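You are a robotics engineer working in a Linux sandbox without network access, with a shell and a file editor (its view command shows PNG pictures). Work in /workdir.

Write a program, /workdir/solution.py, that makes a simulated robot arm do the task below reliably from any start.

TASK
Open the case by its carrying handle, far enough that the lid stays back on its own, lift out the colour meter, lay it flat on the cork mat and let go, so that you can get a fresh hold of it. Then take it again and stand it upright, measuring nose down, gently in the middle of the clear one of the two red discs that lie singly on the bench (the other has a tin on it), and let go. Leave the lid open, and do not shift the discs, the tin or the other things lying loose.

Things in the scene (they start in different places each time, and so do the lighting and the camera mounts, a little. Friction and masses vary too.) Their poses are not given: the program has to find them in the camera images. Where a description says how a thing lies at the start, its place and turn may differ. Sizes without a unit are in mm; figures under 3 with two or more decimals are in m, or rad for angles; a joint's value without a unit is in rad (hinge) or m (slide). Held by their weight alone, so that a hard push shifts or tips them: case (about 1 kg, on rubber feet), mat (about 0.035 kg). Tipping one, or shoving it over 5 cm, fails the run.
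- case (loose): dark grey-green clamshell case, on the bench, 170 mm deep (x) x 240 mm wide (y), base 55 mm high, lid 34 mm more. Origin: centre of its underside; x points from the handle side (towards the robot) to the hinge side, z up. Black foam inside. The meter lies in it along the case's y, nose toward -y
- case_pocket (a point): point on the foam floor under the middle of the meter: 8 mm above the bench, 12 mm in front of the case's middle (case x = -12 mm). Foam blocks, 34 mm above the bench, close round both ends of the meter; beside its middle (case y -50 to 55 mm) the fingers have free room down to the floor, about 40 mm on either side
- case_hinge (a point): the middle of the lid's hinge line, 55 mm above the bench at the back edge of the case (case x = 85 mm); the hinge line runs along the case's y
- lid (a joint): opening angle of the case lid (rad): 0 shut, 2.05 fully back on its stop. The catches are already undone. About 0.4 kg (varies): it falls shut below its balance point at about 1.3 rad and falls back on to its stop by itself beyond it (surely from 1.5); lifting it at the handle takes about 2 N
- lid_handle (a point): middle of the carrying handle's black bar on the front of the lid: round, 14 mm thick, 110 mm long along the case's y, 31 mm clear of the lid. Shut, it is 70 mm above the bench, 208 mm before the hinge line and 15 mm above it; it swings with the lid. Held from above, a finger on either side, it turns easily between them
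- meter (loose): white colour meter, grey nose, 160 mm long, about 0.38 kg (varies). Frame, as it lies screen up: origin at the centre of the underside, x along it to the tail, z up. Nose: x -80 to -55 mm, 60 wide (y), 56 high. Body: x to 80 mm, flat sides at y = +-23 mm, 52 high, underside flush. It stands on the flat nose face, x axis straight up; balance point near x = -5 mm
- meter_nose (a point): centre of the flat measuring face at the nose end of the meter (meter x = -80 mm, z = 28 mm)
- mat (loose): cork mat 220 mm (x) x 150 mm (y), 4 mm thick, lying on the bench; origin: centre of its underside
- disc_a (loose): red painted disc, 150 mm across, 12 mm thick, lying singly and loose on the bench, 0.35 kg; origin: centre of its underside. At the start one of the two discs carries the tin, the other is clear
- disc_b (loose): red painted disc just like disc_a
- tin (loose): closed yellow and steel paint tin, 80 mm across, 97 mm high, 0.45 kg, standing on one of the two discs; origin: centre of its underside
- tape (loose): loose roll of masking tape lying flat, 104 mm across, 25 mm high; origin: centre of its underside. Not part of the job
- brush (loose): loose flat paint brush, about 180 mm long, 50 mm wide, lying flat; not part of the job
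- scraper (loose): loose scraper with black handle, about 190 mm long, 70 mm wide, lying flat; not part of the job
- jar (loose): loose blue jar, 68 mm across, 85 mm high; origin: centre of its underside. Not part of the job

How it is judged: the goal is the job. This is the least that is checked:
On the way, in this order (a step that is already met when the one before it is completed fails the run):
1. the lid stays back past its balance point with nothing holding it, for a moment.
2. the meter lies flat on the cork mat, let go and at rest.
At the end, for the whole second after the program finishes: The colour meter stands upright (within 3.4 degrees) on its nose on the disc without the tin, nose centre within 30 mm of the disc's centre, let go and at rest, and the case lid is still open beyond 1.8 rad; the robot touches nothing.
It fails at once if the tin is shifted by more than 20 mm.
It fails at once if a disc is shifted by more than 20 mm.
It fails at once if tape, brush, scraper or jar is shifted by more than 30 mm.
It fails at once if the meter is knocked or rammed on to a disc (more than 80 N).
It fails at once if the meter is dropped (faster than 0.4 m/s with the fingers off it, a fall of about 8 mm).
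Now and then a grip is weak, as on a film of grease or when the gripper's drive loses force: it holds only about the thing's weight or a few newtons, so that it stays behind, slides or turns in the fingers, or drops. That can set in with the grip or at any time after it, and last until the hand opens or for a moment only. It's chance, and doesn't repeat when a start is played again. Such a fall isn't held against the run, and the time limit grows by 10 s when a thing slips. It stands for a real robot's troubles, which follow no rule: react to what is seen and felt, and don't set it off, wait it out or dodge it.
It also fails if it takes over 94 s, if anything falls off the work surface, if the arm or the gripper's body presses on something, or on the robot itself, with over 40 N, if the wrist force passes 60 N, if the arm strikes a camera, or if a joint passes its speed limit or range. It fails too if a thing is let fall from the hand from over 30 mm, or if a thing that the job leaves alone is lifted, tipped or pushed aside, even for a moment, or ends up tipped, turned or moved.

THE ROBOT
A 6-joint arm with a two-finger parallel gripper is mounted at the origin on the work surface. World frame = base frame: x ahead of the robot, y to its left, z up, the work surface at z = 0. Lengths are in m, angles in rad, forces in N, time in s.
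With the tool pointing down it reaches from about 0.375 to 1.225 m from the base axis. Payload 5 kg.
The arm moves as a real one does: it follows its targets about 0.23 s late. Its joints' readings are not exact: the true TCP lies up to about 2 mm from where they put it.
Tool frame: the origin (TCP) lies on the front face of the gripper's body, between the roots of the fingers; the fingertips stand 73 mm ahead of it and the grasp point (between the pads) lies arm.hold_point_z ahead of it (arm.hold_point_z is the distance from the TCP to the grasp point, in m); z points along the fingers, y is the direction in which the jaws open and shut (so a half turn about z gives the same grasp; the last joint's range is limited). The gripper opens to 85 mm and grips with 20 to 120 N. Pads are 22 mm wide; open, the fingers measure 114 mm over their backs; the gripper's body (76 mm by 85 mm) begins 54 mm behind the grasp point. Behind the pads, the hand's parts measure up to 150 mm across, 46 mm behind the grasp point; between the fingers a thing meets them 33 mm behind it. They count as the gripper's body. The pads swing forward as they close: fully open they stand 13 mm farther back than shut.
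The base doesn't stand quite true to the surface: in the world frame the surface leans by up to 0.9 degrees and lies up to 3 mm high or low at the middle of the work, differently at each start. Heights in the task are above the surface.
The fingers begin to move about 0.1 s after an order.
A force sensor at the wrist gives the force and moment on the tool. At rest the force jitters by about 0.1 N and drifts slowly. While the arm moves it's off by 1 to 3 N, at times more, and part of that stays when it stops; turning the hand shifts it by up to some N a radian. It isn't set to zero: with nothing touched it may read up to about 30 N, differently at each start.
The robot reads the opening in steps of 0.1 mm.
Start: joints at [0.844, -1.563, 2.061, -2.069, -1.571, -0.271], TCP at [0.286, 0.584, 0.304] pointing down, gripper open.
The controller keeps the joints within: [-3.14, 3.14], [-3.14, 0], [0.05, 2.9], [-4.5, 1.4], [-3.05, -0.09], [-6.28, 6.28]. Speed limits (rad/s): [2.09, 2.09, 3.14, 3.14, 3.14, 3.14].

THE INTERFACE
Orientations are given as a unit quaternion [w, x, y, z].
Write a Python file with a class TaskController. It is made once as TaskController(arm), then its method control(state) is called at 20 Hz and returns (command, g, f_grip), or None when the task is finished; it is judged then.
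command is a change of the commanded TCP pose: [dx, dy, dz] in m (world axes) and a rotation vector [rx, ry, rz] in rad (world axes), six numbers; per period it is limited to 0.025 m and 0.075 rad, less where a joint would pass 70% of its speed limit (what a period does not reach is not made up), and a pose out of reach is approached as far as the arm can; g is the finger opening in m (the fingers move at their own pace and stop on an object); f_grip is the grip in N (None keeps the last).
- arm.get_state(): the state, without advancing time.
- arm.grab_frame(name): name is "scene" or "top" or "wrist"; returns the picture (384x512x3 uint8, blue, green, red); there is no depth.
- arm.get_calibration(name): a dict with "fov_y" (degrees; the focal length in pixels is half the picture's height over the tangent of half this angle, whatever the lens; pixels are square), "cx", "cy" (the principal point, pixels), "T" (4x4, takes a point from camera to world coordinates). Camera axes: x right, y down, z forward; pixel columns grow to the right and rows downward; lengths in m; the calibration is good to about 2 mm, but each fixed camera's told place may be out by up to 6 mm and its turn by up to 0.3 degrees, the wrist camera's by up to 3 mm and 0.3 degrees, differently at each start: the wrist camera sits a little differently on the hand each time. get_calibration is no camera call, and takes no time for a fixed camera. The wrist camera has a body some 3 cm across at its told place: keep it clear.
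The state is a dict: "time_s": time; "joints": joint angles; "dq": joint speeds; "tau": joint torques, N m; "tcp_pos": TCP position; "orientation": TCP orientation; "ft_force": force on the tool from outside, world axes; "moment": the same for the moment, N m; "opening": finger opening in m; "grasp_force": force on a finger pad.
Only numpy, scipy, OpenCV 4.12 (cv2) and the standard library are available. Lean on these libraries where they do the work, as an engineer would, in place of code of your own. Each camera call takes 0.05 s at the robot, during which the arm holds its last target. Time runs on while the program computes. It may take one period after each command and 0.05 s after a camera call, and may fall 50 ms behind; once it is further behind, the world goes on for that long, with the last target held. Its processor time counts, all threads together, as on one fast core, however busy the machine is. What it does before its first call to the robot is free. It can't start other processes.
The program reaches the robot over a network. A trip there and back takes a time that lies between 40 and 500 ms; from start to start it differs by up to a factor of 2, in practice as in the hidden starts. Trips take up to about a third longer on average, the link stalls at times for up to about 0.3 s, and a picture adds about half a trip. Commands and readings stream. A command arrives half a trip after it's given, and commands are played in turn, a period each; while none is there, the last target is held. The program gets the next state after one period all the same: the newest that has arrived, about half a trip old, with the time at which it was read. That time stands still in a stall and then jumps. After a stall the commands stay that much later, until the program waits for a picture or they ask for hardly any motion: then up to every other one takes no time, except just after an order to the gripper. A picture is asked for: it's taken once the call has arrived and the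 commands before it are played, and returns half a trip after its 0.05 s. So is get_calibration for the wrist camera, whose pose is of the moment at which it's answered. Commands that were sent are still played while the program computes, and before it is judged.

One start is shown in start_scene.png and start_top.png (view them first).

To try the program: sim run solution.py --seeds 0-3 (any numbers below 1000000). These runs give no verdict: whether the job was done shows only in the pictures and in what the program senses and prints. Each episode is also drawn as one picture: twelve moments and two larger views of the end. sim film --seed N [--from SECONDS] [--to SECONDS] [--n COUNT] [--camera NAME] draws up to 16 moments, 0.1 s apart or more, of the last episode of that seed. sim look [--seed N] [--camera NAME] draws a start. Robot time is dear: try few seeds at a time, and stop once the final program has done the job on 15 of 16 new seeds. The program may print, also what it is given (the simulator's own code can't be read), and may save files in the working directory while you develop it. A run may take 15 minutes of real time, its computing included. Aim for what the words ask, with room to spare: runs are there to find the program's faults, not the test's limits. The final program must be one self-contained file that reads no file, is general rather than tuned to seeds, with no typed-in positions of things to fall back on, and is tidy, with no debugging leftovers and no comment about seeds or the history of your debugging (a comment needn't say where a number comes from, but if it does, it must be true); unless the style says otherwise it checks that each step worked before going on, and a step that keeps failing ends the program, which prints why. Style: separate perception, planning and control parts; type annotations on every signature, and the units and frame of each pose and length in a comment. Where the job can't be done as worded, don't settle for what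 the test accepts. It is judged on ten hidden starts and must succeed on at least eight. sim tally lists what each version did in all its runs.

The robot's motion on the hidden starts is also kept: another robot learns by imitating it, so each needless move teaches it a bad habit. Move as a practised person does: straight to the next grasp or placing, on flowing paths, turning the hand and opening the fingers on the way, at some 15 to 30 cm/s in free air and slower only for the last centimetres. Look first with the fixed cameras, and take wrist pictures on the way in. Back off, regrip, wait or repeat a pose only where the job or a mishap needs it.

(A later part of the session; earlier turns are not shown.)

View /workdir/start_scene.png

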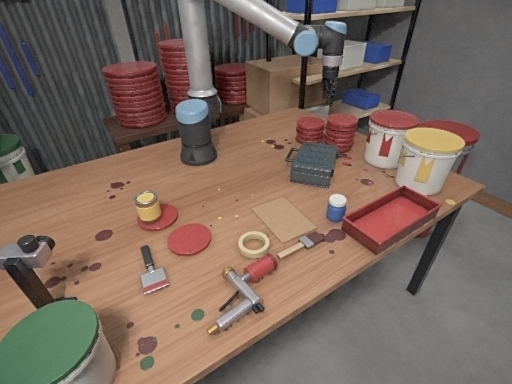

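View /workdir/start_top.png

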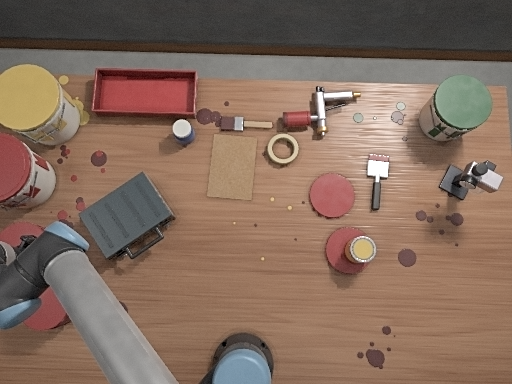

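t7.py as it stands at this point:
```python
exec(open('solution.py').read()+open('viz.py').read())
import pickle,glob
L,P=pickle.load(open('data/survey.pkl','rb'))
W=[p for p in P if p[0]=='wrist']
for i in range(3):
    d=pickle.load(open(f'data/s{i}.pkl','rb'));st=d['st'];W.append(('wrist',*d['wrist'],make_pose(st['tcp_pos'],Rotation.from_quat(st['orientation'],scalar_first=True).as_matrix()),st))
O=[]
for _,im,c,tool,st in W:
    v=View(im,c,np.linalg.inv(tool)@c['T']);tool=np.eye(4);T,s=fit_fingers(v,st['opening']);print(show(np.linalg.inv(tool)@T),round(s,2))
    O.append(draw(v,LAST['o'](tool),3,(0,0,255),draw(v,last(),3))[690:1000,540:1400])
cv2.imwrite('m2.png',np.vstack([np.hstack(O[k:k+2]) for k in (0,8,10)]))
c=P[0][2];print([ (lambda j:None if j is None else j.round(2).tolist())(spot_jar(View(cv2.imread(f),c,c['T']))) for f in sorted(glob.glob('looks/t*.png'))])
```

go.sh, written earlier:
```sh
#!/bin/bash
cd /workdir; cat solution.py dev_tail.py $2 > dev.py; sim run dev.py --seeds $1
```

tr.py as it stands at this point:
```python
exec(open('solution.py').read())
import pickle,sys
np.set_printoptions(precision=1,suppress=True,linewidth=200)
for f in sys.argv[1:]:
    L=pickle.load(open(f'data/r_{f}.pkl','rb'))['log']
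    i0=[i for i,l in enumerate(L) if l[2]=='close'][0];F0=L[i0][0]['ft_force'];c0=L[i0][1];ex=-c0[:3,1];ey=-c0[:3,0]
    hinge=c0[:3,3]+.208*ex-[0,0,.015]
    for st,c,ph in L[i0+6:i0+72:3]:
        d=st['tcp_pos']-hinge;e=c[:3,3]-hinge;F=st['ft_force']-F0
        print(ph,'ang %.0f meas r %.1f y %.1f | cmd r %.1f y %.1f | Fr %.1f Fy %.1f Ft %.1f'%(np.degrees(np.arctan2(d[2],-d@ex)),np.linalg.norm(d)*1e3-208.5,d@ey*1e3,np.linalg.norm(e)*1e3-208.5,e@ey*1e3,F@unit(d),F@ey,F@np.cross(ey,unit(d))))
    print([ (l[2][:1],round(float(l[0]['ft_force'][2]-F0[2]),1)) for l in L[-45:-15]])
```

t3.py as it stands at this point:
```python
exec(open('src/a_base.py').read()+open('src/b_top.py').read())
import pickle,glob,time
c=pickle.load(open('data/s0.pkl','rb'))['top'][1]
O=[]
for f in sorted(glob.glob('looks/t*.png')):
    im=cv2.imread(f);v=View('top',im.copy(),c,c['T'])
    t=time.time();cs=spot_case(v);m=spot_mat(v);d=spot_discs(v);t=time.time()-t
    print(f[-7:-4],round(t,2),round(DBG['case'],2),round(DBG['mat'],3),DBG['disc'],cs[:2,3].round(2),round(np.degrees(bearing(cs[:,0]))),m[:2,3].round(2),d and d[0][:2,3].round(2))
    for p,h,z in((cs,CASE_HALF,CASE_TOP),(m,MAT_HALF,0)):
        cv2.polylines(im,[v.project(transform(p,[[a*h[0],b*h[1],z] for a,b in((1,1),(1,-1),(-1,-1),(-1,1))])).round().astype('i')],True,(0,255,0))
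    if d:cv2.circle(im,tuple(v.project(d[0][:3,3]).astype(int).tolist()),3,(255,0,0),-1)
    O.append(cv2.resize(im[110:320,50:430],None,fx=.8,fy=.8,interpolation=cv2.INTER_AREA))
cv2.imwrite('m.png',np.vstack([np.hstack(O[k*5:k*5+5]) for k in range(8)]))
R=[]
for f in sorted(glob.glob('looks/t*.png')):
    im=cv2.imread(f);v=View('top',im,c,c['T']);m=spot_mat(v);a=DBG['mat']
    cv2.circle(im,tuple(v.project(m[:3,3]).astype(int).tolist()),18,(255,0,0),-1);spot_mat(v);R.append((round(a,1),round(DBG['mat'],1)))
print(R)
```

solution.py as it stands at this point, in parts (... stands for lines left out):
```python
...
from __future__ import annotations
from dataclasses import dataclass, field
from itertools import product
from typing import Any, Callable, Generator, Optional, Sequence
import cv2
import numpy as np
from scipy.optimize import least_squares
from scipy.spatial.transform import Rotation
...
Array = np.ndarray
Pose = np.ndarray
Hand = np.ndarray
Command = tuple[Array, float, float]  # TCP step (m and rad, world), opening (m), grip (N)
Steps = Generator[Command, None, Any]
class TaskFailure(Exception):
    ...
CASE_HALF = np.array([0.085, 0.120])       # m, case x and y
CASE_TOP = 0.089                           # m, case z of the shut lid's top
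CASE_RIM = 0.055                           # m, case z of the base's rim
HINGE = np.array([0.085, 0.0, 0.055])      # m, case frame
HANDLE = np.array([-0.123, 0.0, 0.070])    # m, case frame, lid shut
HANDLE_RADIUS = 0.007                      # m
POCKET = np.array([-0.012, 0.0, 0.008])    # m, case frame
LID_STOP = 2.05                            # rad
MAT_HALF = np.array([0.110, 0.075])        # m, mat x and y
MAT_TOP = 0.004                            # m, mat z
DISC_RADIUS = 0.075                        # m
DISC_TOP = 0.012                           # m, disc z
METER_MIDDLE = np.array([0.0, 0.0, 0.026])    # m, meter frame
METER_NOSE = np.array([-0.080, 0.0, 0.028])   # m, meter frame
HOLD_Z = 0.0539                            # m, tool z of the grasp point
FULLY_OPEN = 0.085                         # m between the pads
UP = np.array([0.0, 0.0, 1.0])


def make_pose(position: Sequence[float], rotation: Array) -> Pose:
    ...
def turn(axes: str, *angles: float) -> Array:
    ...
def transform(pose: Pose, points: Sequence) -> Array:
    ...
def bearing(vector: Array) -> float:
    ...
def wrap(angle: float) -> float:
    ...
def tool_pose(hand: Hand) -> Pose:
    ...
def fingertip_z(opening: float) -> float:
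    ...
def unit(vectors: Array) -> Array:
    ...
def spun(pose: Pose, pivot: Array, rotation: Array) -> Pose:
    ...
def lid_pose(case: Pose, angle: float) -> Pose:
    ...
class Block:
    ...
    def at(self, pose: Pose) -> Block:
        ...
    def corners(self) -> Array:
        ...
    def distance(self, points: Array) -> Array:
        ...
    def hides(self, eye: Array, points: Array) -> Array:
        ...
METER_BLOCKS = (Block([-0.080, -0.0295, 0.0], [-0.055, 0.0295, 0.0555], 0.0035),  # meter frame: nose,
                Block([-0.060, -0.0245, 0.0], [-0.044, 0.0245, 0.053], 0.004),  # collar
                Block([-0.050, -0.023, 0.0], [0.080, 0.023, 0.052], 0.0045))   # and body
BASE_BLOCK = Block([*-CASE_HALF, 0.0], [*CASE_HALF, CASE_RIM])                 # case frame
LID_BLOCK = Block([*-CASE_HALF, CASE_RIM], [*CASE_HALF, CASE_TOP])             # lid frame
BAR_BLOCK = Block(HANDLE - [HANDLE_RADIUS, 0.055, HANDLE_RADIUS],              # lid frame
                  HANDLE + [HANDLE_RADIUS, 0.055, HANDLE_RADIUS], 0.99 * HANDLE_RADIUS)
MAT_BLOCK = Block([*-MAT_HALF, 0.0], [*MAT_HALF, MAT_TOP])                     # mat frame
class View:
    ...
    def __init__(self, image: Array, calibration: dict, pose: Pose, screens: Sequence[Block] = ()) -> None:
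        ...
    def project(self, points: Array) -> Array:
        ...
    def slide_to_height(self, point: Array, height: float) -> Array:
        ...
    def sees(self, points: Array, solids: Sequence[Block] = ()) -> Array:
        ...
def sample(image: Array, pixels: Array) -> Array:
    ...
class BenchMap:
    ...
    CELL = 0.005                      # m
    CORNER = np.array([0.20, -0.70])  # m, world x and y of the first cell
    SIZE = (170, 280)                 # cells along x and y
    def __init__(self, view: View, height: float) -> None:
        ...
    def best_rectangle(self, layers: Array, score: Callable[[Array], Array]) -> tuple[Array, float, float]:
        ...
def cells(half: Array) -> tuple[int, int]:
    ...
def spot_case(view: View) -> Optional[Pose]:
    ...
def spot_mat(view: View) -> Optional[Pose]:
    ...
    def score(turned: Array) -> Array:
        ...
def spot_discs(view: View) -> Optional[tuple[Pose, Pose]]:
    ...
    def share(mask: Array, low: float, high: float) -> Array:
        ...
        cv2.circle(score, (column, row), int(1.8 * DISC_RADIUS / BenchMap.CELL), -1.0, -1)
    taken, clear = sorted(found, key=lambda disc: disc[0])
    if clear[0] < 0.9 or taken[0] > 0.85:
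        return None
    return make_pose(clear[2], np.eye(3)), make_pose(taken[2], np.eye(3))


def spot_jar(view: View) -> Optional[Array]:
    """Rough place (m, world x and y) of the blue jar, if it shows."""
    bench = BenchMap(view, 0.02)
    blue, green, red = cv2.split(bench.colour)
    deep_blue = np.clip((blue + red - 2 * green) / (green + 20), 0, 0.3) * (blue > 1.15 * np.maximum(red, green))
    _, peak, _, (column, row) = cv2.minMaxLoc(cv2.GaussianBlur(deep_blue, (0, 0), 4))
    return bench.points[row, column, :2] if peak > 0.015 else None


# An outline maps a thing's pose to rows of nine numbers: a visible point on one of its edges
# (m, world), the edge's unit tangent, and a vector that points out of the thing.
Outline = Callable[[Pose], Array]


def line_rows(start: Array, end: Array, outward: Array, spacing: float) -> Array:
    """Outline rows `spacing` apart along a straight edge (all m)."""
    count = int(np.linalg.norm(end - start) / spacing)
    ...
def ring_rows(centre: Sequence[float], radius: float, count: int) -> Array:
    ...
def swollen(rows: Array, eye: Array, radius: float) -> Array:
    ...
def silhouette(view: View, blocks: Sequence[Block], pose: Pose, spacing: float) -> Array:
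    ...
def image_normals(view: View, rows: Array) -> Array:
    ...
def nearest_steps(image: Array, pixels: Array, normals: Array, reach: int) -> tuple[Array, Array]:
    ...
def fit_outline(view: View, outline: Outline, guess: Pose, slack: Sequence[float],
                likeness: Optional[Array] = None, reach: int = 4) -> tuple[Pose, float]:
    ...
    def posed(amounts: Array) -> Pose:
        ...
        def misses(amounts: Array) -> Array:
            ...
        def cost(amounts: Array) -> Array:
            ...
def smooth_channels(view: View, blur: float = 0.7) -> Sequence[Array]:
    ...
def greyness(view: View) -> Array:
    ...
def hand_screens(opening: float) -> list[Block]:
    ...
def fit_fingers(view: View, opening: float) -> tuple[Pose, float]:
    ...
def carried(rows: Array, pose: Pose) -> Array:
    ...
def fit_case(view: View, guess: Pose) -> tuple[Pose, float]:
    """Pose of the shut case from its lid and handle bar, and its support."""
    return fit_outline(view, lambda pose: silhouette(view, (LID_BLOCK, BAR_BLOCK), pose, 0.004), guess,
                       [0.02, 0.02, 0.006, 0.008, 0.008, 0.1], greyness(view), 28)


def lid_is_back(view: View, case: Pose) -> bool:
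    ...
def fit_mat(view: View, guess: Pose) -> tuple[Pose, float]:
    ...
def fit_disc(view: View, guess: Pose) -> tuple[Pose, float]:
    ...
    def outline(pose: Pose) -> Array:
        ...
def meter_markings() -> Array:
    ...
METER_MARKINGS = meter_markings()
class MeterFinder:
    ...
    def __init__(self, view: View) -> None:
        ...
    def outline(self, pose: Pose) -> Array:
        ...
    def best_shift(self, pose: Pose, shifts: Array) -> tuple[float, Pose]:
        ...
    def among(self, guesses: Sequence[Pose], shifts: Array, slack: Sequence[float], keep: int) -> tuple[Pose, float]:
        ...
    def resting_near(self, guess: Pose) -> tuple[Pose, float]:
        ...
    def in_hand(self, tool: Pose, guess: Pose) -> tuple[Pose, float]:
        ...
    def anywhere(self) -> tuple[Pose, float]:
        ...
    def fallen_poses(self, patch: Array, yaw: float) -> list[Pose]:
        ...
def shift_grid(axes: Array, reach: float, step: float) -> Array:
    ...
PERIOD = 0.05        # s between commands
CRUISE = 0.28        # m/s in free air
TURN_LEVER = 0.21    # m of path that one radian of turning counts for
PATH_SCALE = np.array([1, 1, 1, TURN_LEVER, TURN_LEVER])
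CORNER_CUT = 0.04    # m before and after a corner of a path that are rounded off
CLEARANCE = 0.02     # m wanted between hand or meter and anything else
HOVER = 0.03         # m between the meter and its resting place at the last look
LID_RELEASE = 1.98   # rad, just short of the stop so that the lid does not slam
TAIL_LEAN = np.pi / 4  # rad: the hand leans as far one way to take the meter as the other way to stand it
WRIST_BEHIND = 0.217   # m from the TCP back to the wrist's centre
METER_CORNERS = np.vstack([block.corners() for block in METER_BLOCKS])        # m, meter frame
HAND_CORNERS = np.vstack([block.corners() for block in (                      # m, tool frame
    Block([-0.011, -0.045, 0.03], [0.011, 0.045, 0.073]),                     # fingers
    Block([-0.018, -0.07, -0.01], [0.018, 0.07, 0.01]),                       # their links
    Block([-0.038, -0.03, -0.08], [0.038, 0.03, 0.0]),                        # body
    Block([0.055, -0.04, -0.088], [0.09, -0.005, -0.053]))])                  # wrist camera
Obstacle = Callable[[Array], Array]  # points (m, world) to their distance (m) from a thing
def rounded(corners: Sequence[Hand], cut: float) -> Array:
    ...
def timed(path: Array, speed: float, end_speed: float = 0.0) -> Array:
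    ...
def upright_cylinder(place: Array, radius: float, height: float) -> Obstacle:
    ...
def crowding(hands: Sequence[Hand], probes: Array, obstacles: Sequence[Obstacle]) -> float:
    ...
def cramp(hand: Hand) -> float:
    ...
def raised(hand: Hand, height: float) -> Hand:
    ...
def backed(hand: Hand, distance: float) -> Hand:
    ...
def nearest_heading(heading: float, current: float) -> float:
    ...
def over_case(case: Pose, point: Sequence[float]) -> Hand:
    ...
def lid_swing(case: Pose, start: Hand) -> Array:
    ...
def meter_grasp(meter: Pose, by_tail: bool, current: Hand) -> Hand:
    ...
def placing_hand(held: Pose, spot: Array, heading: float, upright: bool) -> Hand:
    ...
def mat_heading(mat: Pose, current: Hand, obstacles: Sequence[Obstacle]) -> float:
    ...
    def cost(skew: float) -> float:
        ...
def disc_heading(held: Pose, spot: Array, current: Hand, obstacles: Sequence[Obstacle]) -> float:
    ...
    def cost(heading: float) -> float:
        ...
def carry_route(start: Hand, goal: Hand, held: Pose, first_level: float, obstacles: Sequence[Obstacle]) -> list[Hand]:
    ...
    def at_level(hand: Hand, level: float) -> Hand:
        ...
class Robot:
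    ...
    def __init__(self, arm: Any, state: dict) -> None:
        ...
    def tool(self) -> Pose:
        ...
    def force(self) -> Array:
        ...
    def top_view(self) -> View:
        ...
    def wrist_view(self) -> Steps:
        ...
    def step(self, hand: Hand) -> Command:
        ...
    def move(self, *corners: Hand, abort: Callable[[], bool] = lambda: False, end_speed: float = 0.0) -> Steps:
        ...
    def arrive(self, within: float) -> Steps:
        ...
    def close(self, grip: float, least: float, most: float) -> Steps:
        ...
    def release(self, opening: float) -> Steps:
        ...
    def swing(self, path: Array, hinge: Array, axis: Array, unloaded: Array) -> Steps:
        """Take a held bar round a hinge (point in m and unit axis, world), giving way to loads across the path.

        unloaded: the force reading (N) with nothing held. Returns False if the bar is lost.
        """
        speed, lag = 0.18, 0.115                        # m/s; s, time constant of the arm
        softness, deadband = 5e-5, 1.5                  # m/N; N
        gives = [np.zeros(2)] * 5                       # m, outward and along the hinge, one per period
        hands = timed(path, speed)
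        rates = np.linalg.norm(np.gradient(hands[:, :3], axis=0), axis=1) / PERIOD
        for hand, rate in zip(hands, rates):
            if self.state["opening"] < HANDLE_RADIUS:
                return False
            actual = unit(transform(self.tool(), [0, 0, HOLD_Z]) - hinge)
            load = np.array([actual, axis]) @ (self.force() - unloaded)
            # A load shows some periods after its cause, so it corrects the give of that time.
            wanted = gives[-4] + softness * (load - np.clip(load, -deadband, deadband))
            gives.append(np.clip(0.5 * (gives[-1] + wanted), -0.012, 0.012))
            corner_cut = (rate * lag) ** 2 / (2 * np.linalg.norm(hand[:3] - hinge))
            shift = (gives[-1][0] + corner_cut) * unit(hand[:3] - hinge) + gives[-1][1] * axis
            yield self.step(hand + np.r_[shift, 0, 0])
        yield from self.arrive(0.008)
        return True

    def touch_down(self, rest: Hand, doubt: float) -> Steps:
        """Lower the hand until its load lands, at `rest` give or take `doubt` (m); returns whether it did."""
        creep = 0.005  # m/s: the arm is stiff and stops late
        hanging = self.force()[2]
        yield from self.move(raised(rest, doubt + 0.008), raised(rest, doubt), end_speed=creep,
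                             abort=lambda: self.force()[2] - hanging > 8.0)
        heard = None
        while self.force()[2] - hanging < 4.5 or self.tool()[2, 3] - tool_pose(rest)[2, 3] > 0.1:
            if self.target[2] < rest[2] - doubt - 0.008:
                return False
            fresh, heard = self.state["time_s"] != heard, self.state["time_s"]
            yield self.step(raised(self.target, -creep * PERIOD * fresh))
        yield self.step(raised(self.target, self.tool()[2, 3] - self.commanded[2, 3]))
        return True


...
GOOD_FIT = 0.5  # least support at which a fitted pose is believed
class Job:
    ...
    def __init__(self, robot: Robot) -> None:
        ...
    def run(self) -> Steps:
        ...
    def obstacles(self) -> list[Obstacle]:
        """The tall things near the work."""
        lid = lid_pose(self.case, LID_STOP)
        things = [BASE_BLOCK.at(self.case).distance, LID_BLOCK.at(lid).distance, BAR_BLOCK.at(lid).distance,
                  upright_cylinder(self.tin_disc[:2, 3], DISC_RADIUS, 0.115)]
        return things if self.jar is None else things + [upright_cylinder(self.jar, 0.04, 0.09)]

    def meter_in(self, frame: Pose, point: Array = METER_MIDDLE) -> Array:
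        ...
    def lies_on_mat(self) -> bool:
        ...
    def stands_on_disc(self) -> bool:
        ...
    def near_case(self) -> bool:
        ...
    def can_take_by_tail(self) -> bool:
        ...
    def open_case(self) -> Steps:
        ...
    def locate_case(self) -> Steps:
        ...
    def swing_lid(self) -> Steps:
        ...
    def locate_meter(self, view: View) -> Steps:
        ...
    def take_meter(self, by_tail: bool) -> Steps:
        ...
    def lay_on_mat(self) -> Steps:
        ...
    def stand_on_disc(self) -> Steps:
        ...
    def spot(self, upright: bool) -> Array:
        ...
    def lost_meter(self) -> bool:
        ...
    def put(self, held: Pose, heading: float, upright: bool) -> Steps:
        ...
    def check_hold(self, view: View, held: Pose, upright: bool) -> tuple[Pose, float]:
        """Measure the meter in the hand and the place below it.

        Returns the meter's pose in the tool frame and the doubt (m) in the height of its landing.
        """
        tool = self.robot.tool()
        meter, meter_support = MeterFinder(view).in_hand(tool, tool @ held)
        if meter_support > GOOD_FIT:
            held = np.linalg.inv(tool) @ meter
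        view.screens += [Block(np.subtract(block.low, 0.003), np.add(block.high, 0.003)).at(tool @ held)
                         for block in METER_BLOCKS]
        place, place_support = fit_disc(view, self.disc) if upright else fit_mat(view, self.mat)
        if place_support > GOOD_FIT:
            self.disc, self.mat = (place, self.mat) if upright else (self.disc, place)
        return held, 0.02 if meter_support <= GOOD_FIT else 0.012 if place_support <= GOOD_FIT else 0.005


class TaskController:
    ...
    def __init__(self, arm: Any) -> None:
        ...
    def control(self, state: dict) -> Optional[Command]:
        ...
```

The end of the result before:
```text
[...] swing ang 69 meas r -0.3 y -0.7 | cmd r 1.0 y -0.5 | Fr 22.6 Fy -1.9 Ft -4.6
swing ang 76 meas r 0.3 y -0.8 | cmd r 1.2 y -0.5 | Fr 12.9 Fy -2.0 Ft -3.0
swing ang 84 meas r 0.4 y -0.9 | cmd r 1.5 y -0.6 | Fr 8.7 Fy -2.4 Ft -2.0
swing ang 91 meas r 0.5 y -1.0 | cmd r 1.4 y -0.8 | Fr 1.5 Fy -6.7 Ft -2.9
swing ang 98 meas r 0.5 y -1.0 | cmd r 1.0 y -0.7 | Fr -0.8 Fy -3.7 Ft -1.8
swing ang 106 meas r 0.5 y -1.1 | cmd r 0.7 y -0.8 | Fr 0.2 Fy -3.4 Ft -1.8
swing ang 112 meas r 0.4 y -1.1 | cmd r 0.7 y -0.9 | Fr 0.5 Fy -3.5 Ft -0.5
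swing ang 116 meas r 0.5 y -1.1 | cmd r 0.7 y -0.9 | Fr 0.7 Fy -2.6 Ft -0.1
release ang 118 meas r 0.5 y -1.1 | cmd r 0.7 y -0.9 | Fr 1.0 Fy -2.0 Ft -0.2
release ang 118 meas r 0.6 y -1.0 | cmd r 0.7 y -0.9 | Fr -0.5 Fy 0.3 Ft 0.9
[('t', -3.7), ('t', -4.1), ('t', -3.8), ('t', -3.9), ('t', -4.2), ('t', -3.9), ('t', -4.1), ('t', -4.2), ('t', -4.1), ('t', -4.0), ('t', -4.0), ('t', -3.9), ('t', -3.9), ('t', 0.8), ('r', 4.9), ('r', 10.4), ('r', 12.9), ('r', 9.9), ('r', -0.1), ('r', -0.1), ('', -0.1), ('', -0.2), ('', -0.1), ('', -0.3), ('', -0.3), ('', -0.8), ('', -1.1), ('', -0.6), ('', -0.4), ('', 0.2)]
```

```bash
cd /workdir; cat > ed.py <<'E'
s=open('/workdir/solution.py').read()
def rep(a,b):
    global s
    assert a in s,a
    s=s.replace(a,b)
def between(a,b,new):
    global s
    i=s.index(a);j=s.index(b,i);s=s[:i]+new+s[j:]
def save():open('/workdir/solution.py','w').write(s)
E
python3 - <<'E'
exec(open('ed.py').read())
rep("speed, lag = 0.18, 0.115                        # m/s; s, time constant of the arm\n        softness, deadband = 5e-5, 1.5                  # m/N; N\n        gives = [np.zeros(2)] * 5                       # m,","speed, lag, deadband = 0.18, 0.145, 1.0  # m/s; s, time constant of the arm; N\n        gives = [np.zeros(2)] * 4                # m,")
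rep("            # A load shows some","            softness = np.array([1.7e-4 - 1.2e-4 * actual[2] ** 2, 6e-5])  # m/N; the bench is stiffest from above\n            # A load shows some")
rep("[0.02, 0.02, 0.006, 0.008, 0.008, 0.1]","[0.02, 0.02, 0.006, 0.004, 0.004, 0.1]")
rep("self.tool()[2, 3] - self.commanded[2, 3]))","self.tool()[2, 3] - self.commanded[2, 3] + 0.0003))")
rep(" or self.tool()[2, 3] - tool_pose(rest)[2, 3] > 0.1:",":")
rep("GOOD_FIT else 0.005","GOOD_FIT else 0.004")
between("def spot_jar","# An outline maps",'''def spot_jar(view: View) -> Optional[Array]:
    """Rough place (m, world x and y) of the jar, a white lid with blue beside it, if it shows."""
    bench = BenchMap(view, JAR_TOP)
    blue, green, red = cv2.split(bench.colour)
    blueness = np.clip(blue / (np.maximum(green, red) + 5) - 1.05, 0, 0.2)
    white = ((bench.saturation < 0.15) & (bench.value > 160)).astype(np.float32)
    lid = np.maximum(cv2.blur(white, (9, 9)) - cv2.blur(white, (21, 21)), 0)
    _, peak, _, (column, row) = cv2.minMaxLoc(lid * (cv2.blur(blueness, (19, 19)) > 0.002))
    return bench.points[row, column, :2] if peak > 0.55 else None


''')
save()
E
python3 t7.py | tail -1; ./go.sh 2-5 | grep -v -e fit_fingers -e release
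```

```text
[-0.9  0.1  0.1  0.   0.   0. ] 1.0
seed 2: ran (1.72 s, 0.11 s of it while the program computed)
  peaks (forces smoothed over 0.04 s; joint_speed as a share of its limit): {'wrist_N': 0.03, 'joint_speed': 0.0}
  printed:
    /workdir/data/r_41468.pkl
    Traceback (most recent call last):
      File "/workdir/dev.py", line 1178, in control
        try:c=super().control(st)
              ~~~~~~~~~~~~~~~^^^^
      File "/workdir/dev.py", line 1126, in control
        self.steps = Job(self.robot).run()
                     ~~~^^^^^^^^^^^^
      File "/workdir/dev.py", line 913, in __init__
        self.jar = spot_jar(view)
                   ~~~~~~~~^^^^^^
      File "/workdir/dev.py", line 294, in spot_jar
        bench = BenchMap(view, JAR_TOP)
                               ^^^^^^^
    NameError: name 'JAR_TOP' is not defined. Did you mean: 'MAT_TOP'?
seed 3: ran (1.61 s, 0.09 s of it while the program computed)
  peaks (forces smoothed over 0.04 s; joint_speed as a share of its limit): {'wrist_N': 0.04, 'joint_speed': 0.0}
  printed:
    /workdir/data/r_510162.pkl
    Traceback (most recent call last):
      File "/workdir/dev.py", line 1178, in control
        try:c=super().control(st)
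              ~~~~~~~~~~~~~~~^^^^
      File "/workdir/dev.py", line 1126, in control
        self.steps = Job(self.robot).run()
                     ~~~^^^^^^^^^^^^
      File "/workdir/dev.py", line 913, in __init__
        self.jar = spot_jar(view)
                   ~~~~~~~~^^^^^^
      File "/workdir/dev.py", line 294, in spot_jar
        bench = BenchMap(view, JAR_TOP)
                               ^^^^^^^
    NameError: name 'JAR_TOP' is not defined. Did you mean: 'MAT_TOP'?
seed 4: ran (1.61 s, 0.09 s of it while the program computed)
  peaks (forces smoothed over 0.04 s; joint_speed as a share of its limit): {'wrist_N': 0.02, 'joint_speed': 0.0}
  printed:
    /workdir/data/r_1260535.pkl
    Traceback (most recent call last):
      File "/workdir/dev.py", line 1178, in control
        try:c=super().control(st)
              ~~~~~~~~~~~~~~~^^^^
      File "/workdir/dev.py", line 1126, in control
        self.steps = Job(self.robot).run()
                     ~~~^^^^^^^^^^^^
      File "/workdir/dev.py", line 913, in __init__
        self.jar = spot_jar(view)
                   ~~~~~~~~^^^^^^
      File "/workdir/dev.py", line 294, in spot_jar
        bench = BenchMap(view, JAR_TOP)
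                               ^^^^^^^
    NameError: name 'JAR_TOP' is not defined. Did you mean: 'MAT_TOP'?
seed 5: ran (1.79 s, 0.08 s of it while the program computed)
  peaks (forces smoothed over 0.04 s; joint_speed as a share of its limit): {'wrist_N': 0.03, 'joint_speed': 0.0}
  printed:
    /workdir/data/r_257366.pkl
    Traceback (most recent call last):
      File "/workdir/dev.py", line 1178, in control
        try:c=super().control(st)
              ~~~~~~~~~~~~~~~^^^^
      File "/workdir/dev.py", line 1126, in control
        self.steps = Job(self.robot).run()
                     ~~~^^^^^^^^^^^^
      File "/workdir/dev.py", line 913, in __init__
        self.jar = spot_jar(view)
                   ~~~~~~~~^^^^^^
      File "/workdir/dev.py", line 294, in spot_jar
        bench = BenchMap(view, JAR_TOP)
                               ^^^^^^^
    NameError: name 'JAR_TOP' is not defined. Did you mean: 'MAT_TOP'?
4 run
Traceback (most recent call last):
  File "/workdir/t7.py", line 12, in <module>
    c=P[0][2];print([ (lambda j:None if j is None else j.round(2).tolist())(spot_jar(View(cv2.imread(f),c,c['T']))) for f in sorted(glob.glob('looks/t*.png'))])
                                                                            ~~~~~~~~^^^^^^^^^^^^^^^^^^^^^^^^^^^^^^
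  File "<string>", line 294, in spot_jar
NameError: name 'JAR_TOP' is not defined. Did you mean: 'MAT_TOP'?
```

```bash
cd /workdir; python3 - <<'E'
exec(open('ed.py').read())
rep("METER_MIDDLE = ","TIN_TOP = 0.109                            # m, disc z\nJAR_TOP = 0.085                            # m, jar z\nMETER_MIDDLE = ")
rep("DISC_RADIUS, 0.115)","DISC_RADIUS, TIN_TOP)");rep("(self.jar, 0.04, 0.09)","(self.jar, 0.04, JAR_TOP)")
save()
E
wc -l solution.py; grep -E '^(def|class) ' solution.py | cut -d'(' -f1 | sort | uniq -d; python3 t7.py > o.txt && tail -1 o.txt && ./go.sh 2-5 | grep -v -e fit_fingers -e release
```

```text
1135 solution.py
[[0.73, 0.25], [0.75, 0.25], [0.74, 0.2], [0.75, 0.22], [0.78, 0.18], None, None, [0.74, 0.34], None, [0.73, 0.2], [0.72, 0.19], [0.69, 0.26], [0.77, 0.19], [0.74, 0.29], None, None, [0.75, 0.18], [0.84, 0.08], [0.7, 0.25], [0.73, 0.23], [0.74, 0.18], None, None, [0.74, 0.2], [0.72, 0.23], None, [0.92, 0.13], None, [0.74, 0.24], [0.73, 0.14], [0.76, 0.18], [0.74, 0.23], None, [0.73, 0.19], [0.72, 0.26], [0.72, 0.23], [0.78, 0.23], None, None, None]
seed 2: ran (29.87 s, 0.46 s of it while the program computed)
  peaks (forces smoothed over 0.04 s; joint_speed as a share of its limit): {'wrist_N': 19.73, 'joint_speed': 0.39}
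  printed:
    /workdir/data/r_41468.pkl
       3.7 fit_case [556.7 218.   -0.7   0.1   0.2  34.9] 0.90
    5.3-5.7 close True dF 7 open 13.1 gf 22
    5.7-8.6 swing True dF 17 
       10.9 resting_near [553.6 216.5   7.    0.1  -0.3 125.7] 0.85
    12.1-12.8 close True dF 14 open 45.5 gf 60
       16.0 in_hand [-0.6 -0.1 -3.4 -0.   0.  -0. ] 0.72
       16.0 fit_mat [477.3 -70.3  -3.    0.   -0.   -5. ] 1.00
    16.0-17.8 touch_down True dF 7 landed +0.9 mm vs predicted, doubt 4
       20.0 resting_near [477.  -70.4   0.8   0.2  -0.8  -5.1] 0.90
    20.9-21.6 close True dF 10 open 45.0 gf 102
       24.7 in_hand [-0.2 -0.2  0.  -0.  -0.  -0. ] 0.85
       24.7 fit_disc [ 410.5 -437.5   -5.8    0.     0.     0. ] 0.79
    24.7-26.6 touch_down True dF 15 landed +0.5 mm vs predicted, doubt 4
       28.2 resting_near [ 437.5 -439.6   86.9  130.6  -89.1 -134.2] 0.84
    nose on disc [-0.1  0.6 12.4] tilt 0.9
    Done: the meter stands on the clear disc and the lid is open.
seed 3: ran (28.62 s, 0.53 s of it while the program computed)
  peaks (forces smoothed over 0.04 s; joint_speed as a share of its limit): {'wrist_N': 15.98, 'joint_speed': 0.4}
  printed:
    /workdir/data/r_510162.pkl
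       3.4 fit_case [478.4 312.   -2.8  -0.1  -0.1  20.5] 0.85
    5.1-5.5 close True dF 9 open 13.1 gf 21
    5.5-8.4 swing True dF 15 
       10.7 resting_near [475.8 311.1   3.8  -0.2  -0.1 110.6] 0.82
    12.0-12.8 close True dF 9 open 45.5 gf 62
       16.0 in_hand [-0.8  0.1  2.7  0.   0.  -0.3] 0.73
       16.0 fit_mat [437.5  34.4  -4.9   0.   -0.1   0.7] 0.97
    16.0-17.5 touch_down True dF 6 landed +2.0 mm vs predicted, doubt 4
       19.5 resting_near [437.9  33.2   0.6  -0.4  -0.9  -0.6] 0.84
    20.4-21.1 close True dF 10 open 45.0 gf 101
       23.6 in_hand [-0.3 -0.2 -0.2 -0.  -0.   0. ] 0.72
       23.6 fit_disc [ 602.7 -139.9   -4.     0.     0.     0. ] 0.88
    23.6-25.5 touch_down True dF 8 landed -0.1 mm vs predicted, doubt 4
       26.9 resting_near [ 625.7 -138.2   89.4 -173.4  -89.2  178.5] 0.70
    nose on disc [-3.8 -0.8 13. ] tilt 0.8
    Done: the meter stands on the clear disc and the lid is open.
seed 4: ran (29.24 s, 0.77 s of it while the program computed)
  peaks (forces smoothed over 0.04 s; joint_speed as a share of its limit): {'wrist_N': 27.59, 'joint_speed': 0.44}
  printed:
    /workdir/data/r_1260535.pkl
       3.6 fit_case [484.1 278.4  -1.1   0.1   0.2  12.7] 0.95
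    5.5-5.9 close True dF 9 open 13.2 gf 21
    5.9-8.8 swing True dF 16 
       11.1 resting_near [474.1 274.5   8.2  -0.   -0.2 102.5] 0.81
    12.3-13.0 close True dF 34 open 45.5 gf 57
       16.1 in_hand [-0.1 -0.6  0.6  0.   0.  -0.1] 0.64
       16.1 fit_mat [638.7  41.3  -2.2  -0.    0.1   0.1] 0.92
    16.1-17.8 touch_down True dF 8 landed +2.0 mm vs predicted, doubt 4
       19.8 resting_near [637.3  40.9   5.6   0.2  -0.1  -0.3] 0.81
    20.7-21.4 close True dF 2 open 45.0 gf 102
       24.1 in_hand [-0.5 -0.4 -0.6 -0.  -0.   0.1] 0.80
       24.1 fit_disc [ 574.9 -151.    -0.1    0.     0.     0. ] 0.91
    24.1-26.0 touch_down True dF 6 landed -0.5 mm vs predicted, doubt 4
       27.5 resting_near [ 600.  -143.6   93.2 -162.2  -89.5  178.9] 0.80
    nose on disc [-1.  -0.7 13. ] tilt 0.5
    Done: the meter stands on the clear disc and the lid is open.
seed 5: ran (29.02 s, 0.53 s of it while the program computed)
  peaks (forces smoothed over 0.04 s; joint_speed as a share of its limit): {'wrist_N': 16.03, 'joint_speed': 0.42}
  printed:
    /workdir/data/r_257366.pkl
       3.7 fit_case [545.3 270.9  -1.    0.    0.3  28.9] 0.84
    5.4-5.8 close True dF 4 open 13.1 gf 21
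    5.8-8.6 swing True dF 15 
       11.0 resting_near [541.8 268.4   5.4   0.3  -0.3 118.7] 0.81
    12.3-13.0 close True dF 15 open 45.5 gf 59
       16.3 in_hand [-0.1  0.2 -0.3 -0.   0.   0. ] 0.70
       16.3 fit_mat [542.6 -62.2  -4.    0.    0.1  -4.3] 0.97
    16.3-17.9 touch_down True dF 5 landed +0.9 mm vs predicted, doubt 4
       19.9 resting_near [541.4 -62.9   2.9   0.   -0.3  -5.2] 0.90
    20.8-21.4 close True dF 6 open 45.0 gf 102
       24.2 in_hand [-0.2 -0.1 -0.4 -0.  -0.   0.1] 0.81
       24.2 fit_disc [ 440.7 -308.5   -8.7    0.     0.     0. ] 0.91
    24.2-25.9 touch_down True dF 6 landed +0.5 mm vs predicted, doubt 4
       27.4 resting_near [ 464.7 -303.2   84.4  101.3  -89.3  -87.3] 0.88
    nose on disc [-3.3 -0.5 13.1] tilt 0.7
    Done: the meter stands on the clear disc and the lid is open.
seed 2 drawn, picture: /workdir/pics/film_15_2.png
seed 3 drawn, picture: /workdir/pics/film_15_3.png
seed 4 drawn, picture: /workdir/pics/film_15_4.png
seed 5 drawn, picture: /workdir/pics/film_15_5.png
4 run
```

```bash
cd /workdir; cat > t9.py <<'E'
exec(open('solution.py').read())
import pickle,glob
np.set_printoptions(precision=1,suppress=True,linewidth=200)
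O=[]
for f in('1260535','41468','510162','257366'):
    G=pickle.load(open(f'data/r_{f}.pkl','rb'));L=G['log'];R=[]
    for n,im,px in [G['fits'][k] for k in(1,2,4)]:
        o=cv2.resize(im,None,fx=2,fy=2,interpolation=2)
        for p in px:cv2.circle(o,(int(p[0]*32+8),int(p[1]*32+8)),12,(0,255,0),-1,16,4)
        R.append(o[130:630,400:880])
    O.append(np.vstack(R))
    if f=='1260535':
        S=[l for l in L if 12.3<l[0]['time_s']<13.6]
        for st,c,ph in S:print(ph,(st['ft_force']-S[0][0]['ft_force'])@c[:3,:3],(st['tcp_pos']-c[:3,3])@c[:3,:3]*1e3,round(st['opening']*1e3,1),round(st['grasp_force']))
cv2.imwrite('m.png',np.hstack(O))
c=pickle.load(open('data/s0.pkl','rb'))['top'][1]
for f in sorted(glob.glob('looks/t*.png'))[:16]:
    bench=BenchMap(View(cv2.imread(f),c,c['T']),JAR_TOP);blue, green, red = cv2.split(bench.colour)
    white = ((bench.saturation < 0.15) & (bench.value > 160)).astype(np.float32)
    lid = np.maximum(cv2.blur(white, (9, 9)) - cv2.blur(white, (21, 21)), 0)
    _,p,_,(x,y)=cv2.minMaxLoc(lid);print(f,round(p,2),bench.points[y,x]*100,bench.colour[y,x],cv2.dilate(blue/(red+5),np.ones((21,21)))[y,x].round(2))
E
python3 t9.py
```

View /workdir/m.png

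```text
close [0. 0. 0.] [ -0.3  -0.3 -18.7] 74.0 0
close [ 1.3 -0.5 -0.4] [ -0.2  -0.2 -14.5] 74.0 0
close [0.6 0.6 1. ] [ -0.1  -0.1 -10.3] 74.0 0
close [0.4 0.3 0.5] [-0.1 -0.1 -7.5] 74.0 0
close [1.1 0.1 1. ] [-0.  -0.  -4.4] 74.0 0
close [ 0.2 -0.1  0.8] [-0.   0.  -3.1] 74.0 0
close [0.1 0.  0.3] [-0.  0. -2.] 74.0 0
close [ 0.1 -0.5  0.5] [-0.   0.  -1.2] 74.0 0
close [-0.   0.1  0.4] [-0.   0.  -0.8] 74.0 0
close [ 0.3 -0.1  0.5] [ 0.   0.  -0.6] 71.6 0
close [ 0.3 -0.   0.4] [-0.   0.  -0.4] 64.7 0
close [ 0.3 -0.1  0.2] [-0.   0.  -0.2] 57.5 0
close [0.3 0.1 0.3] [-0.   0.  -0.1] 48.7 0
close [  0.7  15.1 -28.9] [-0.   0.1 -0.2] 45.5 57
 [  1.4  12.9 -24. ] [-0.   0.1  0.7] 45.5 57
 [  1.5  12.9 -23.7] [0.  0.1 2.7] 45.5 57
 [  1.6  13.1 -24. ] [0.  0.1 6.4] 45.5 57
 [  1.5  12.8 -23.4] [ 0.   0.1 11.6] 45.5 57
 [  1.    9.1 -14.8] [ 0.1  0.1 18.2] 45.5 59
 [ 0.1 -0.   4. ] [ 0.1  0.2 26.1] 45.4 61
 [-0.1  0.6  3.8] [ 0.1  0.3 34.9] 45.4 62
 [-0.5  0.3  4.2] [ 0.   0.3 44.2] 45.4 62
 [-0.3 -0.8  4.4] [-1.3  0.3 53.7] 45.4 62
 [ 0.5 -0.1  4.5] [-4.9  0.4 62.8] 45.4 62
 [0.3 0.1 4.1] [-10.8   0.9  66.5] 45.4 62
 [-0.5  0.8  5.7] [-18.1   2.1  66.4] 45.4 62
looks/t100.png 0.73 [72.5 24.5  8.5] [208.1 212.4 215.6] 1.23
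looks/t101.png 0.73 [74.5 25.   8.5] [181.7 183.5 182.4] 1.41
looks/t102.png 0.73 [73.5 19.5  8.5] [182.4 183.6 186.8] 1.17
looks/t103.png 0.73 [75.  22.   8.5] [195.6 198.7 206.7] 1.43
looks/t104.png 0.73 [77.5 18.   8.5] [208.9 210.2 211.8] 1.42
looks/t105.png 0.75 [73.5 16.5  8.5] [205.4 209.5 210. ] 1.06
looks/t106.png 0.73 [70.5 24.   8.5] [211.8 217.  220.5] 1.17
looks/t107.png 0.75 [73.5 33.5  8.5] [183.7 184.7 186.7] 1.36
looks/t108.png 0.76 [78.  18.5  8.5] [211.9 214.5 217.5] 1.13
looks/t109.png 0.73 [72.5 20.   8.5] [206.6 208.5 209.5] 1.45
looks/t110.png 0.73 [71.5 18.5  8.5] [210.8 213.9 217.4] 1.29
looks/t111.png 0.73 [69.  25.5  8.5] [201.7 203.7 204.3] 1.4
looks/t112.png 0.72 [77.  19.   8.5] [224.2 229.5 234.1] 1.17
looks/t113.png 0.74 [73.5 29.   8.5] [163.2 163.2 166.7] 1.38
looks/t114.png 0.74 [73.  25.5  8.5] [226.8 227.  231.8] 1.12
looks/t115.png 0.74 [72.  19.   8.5] [214.9 216.7 219.5] 1.15
```

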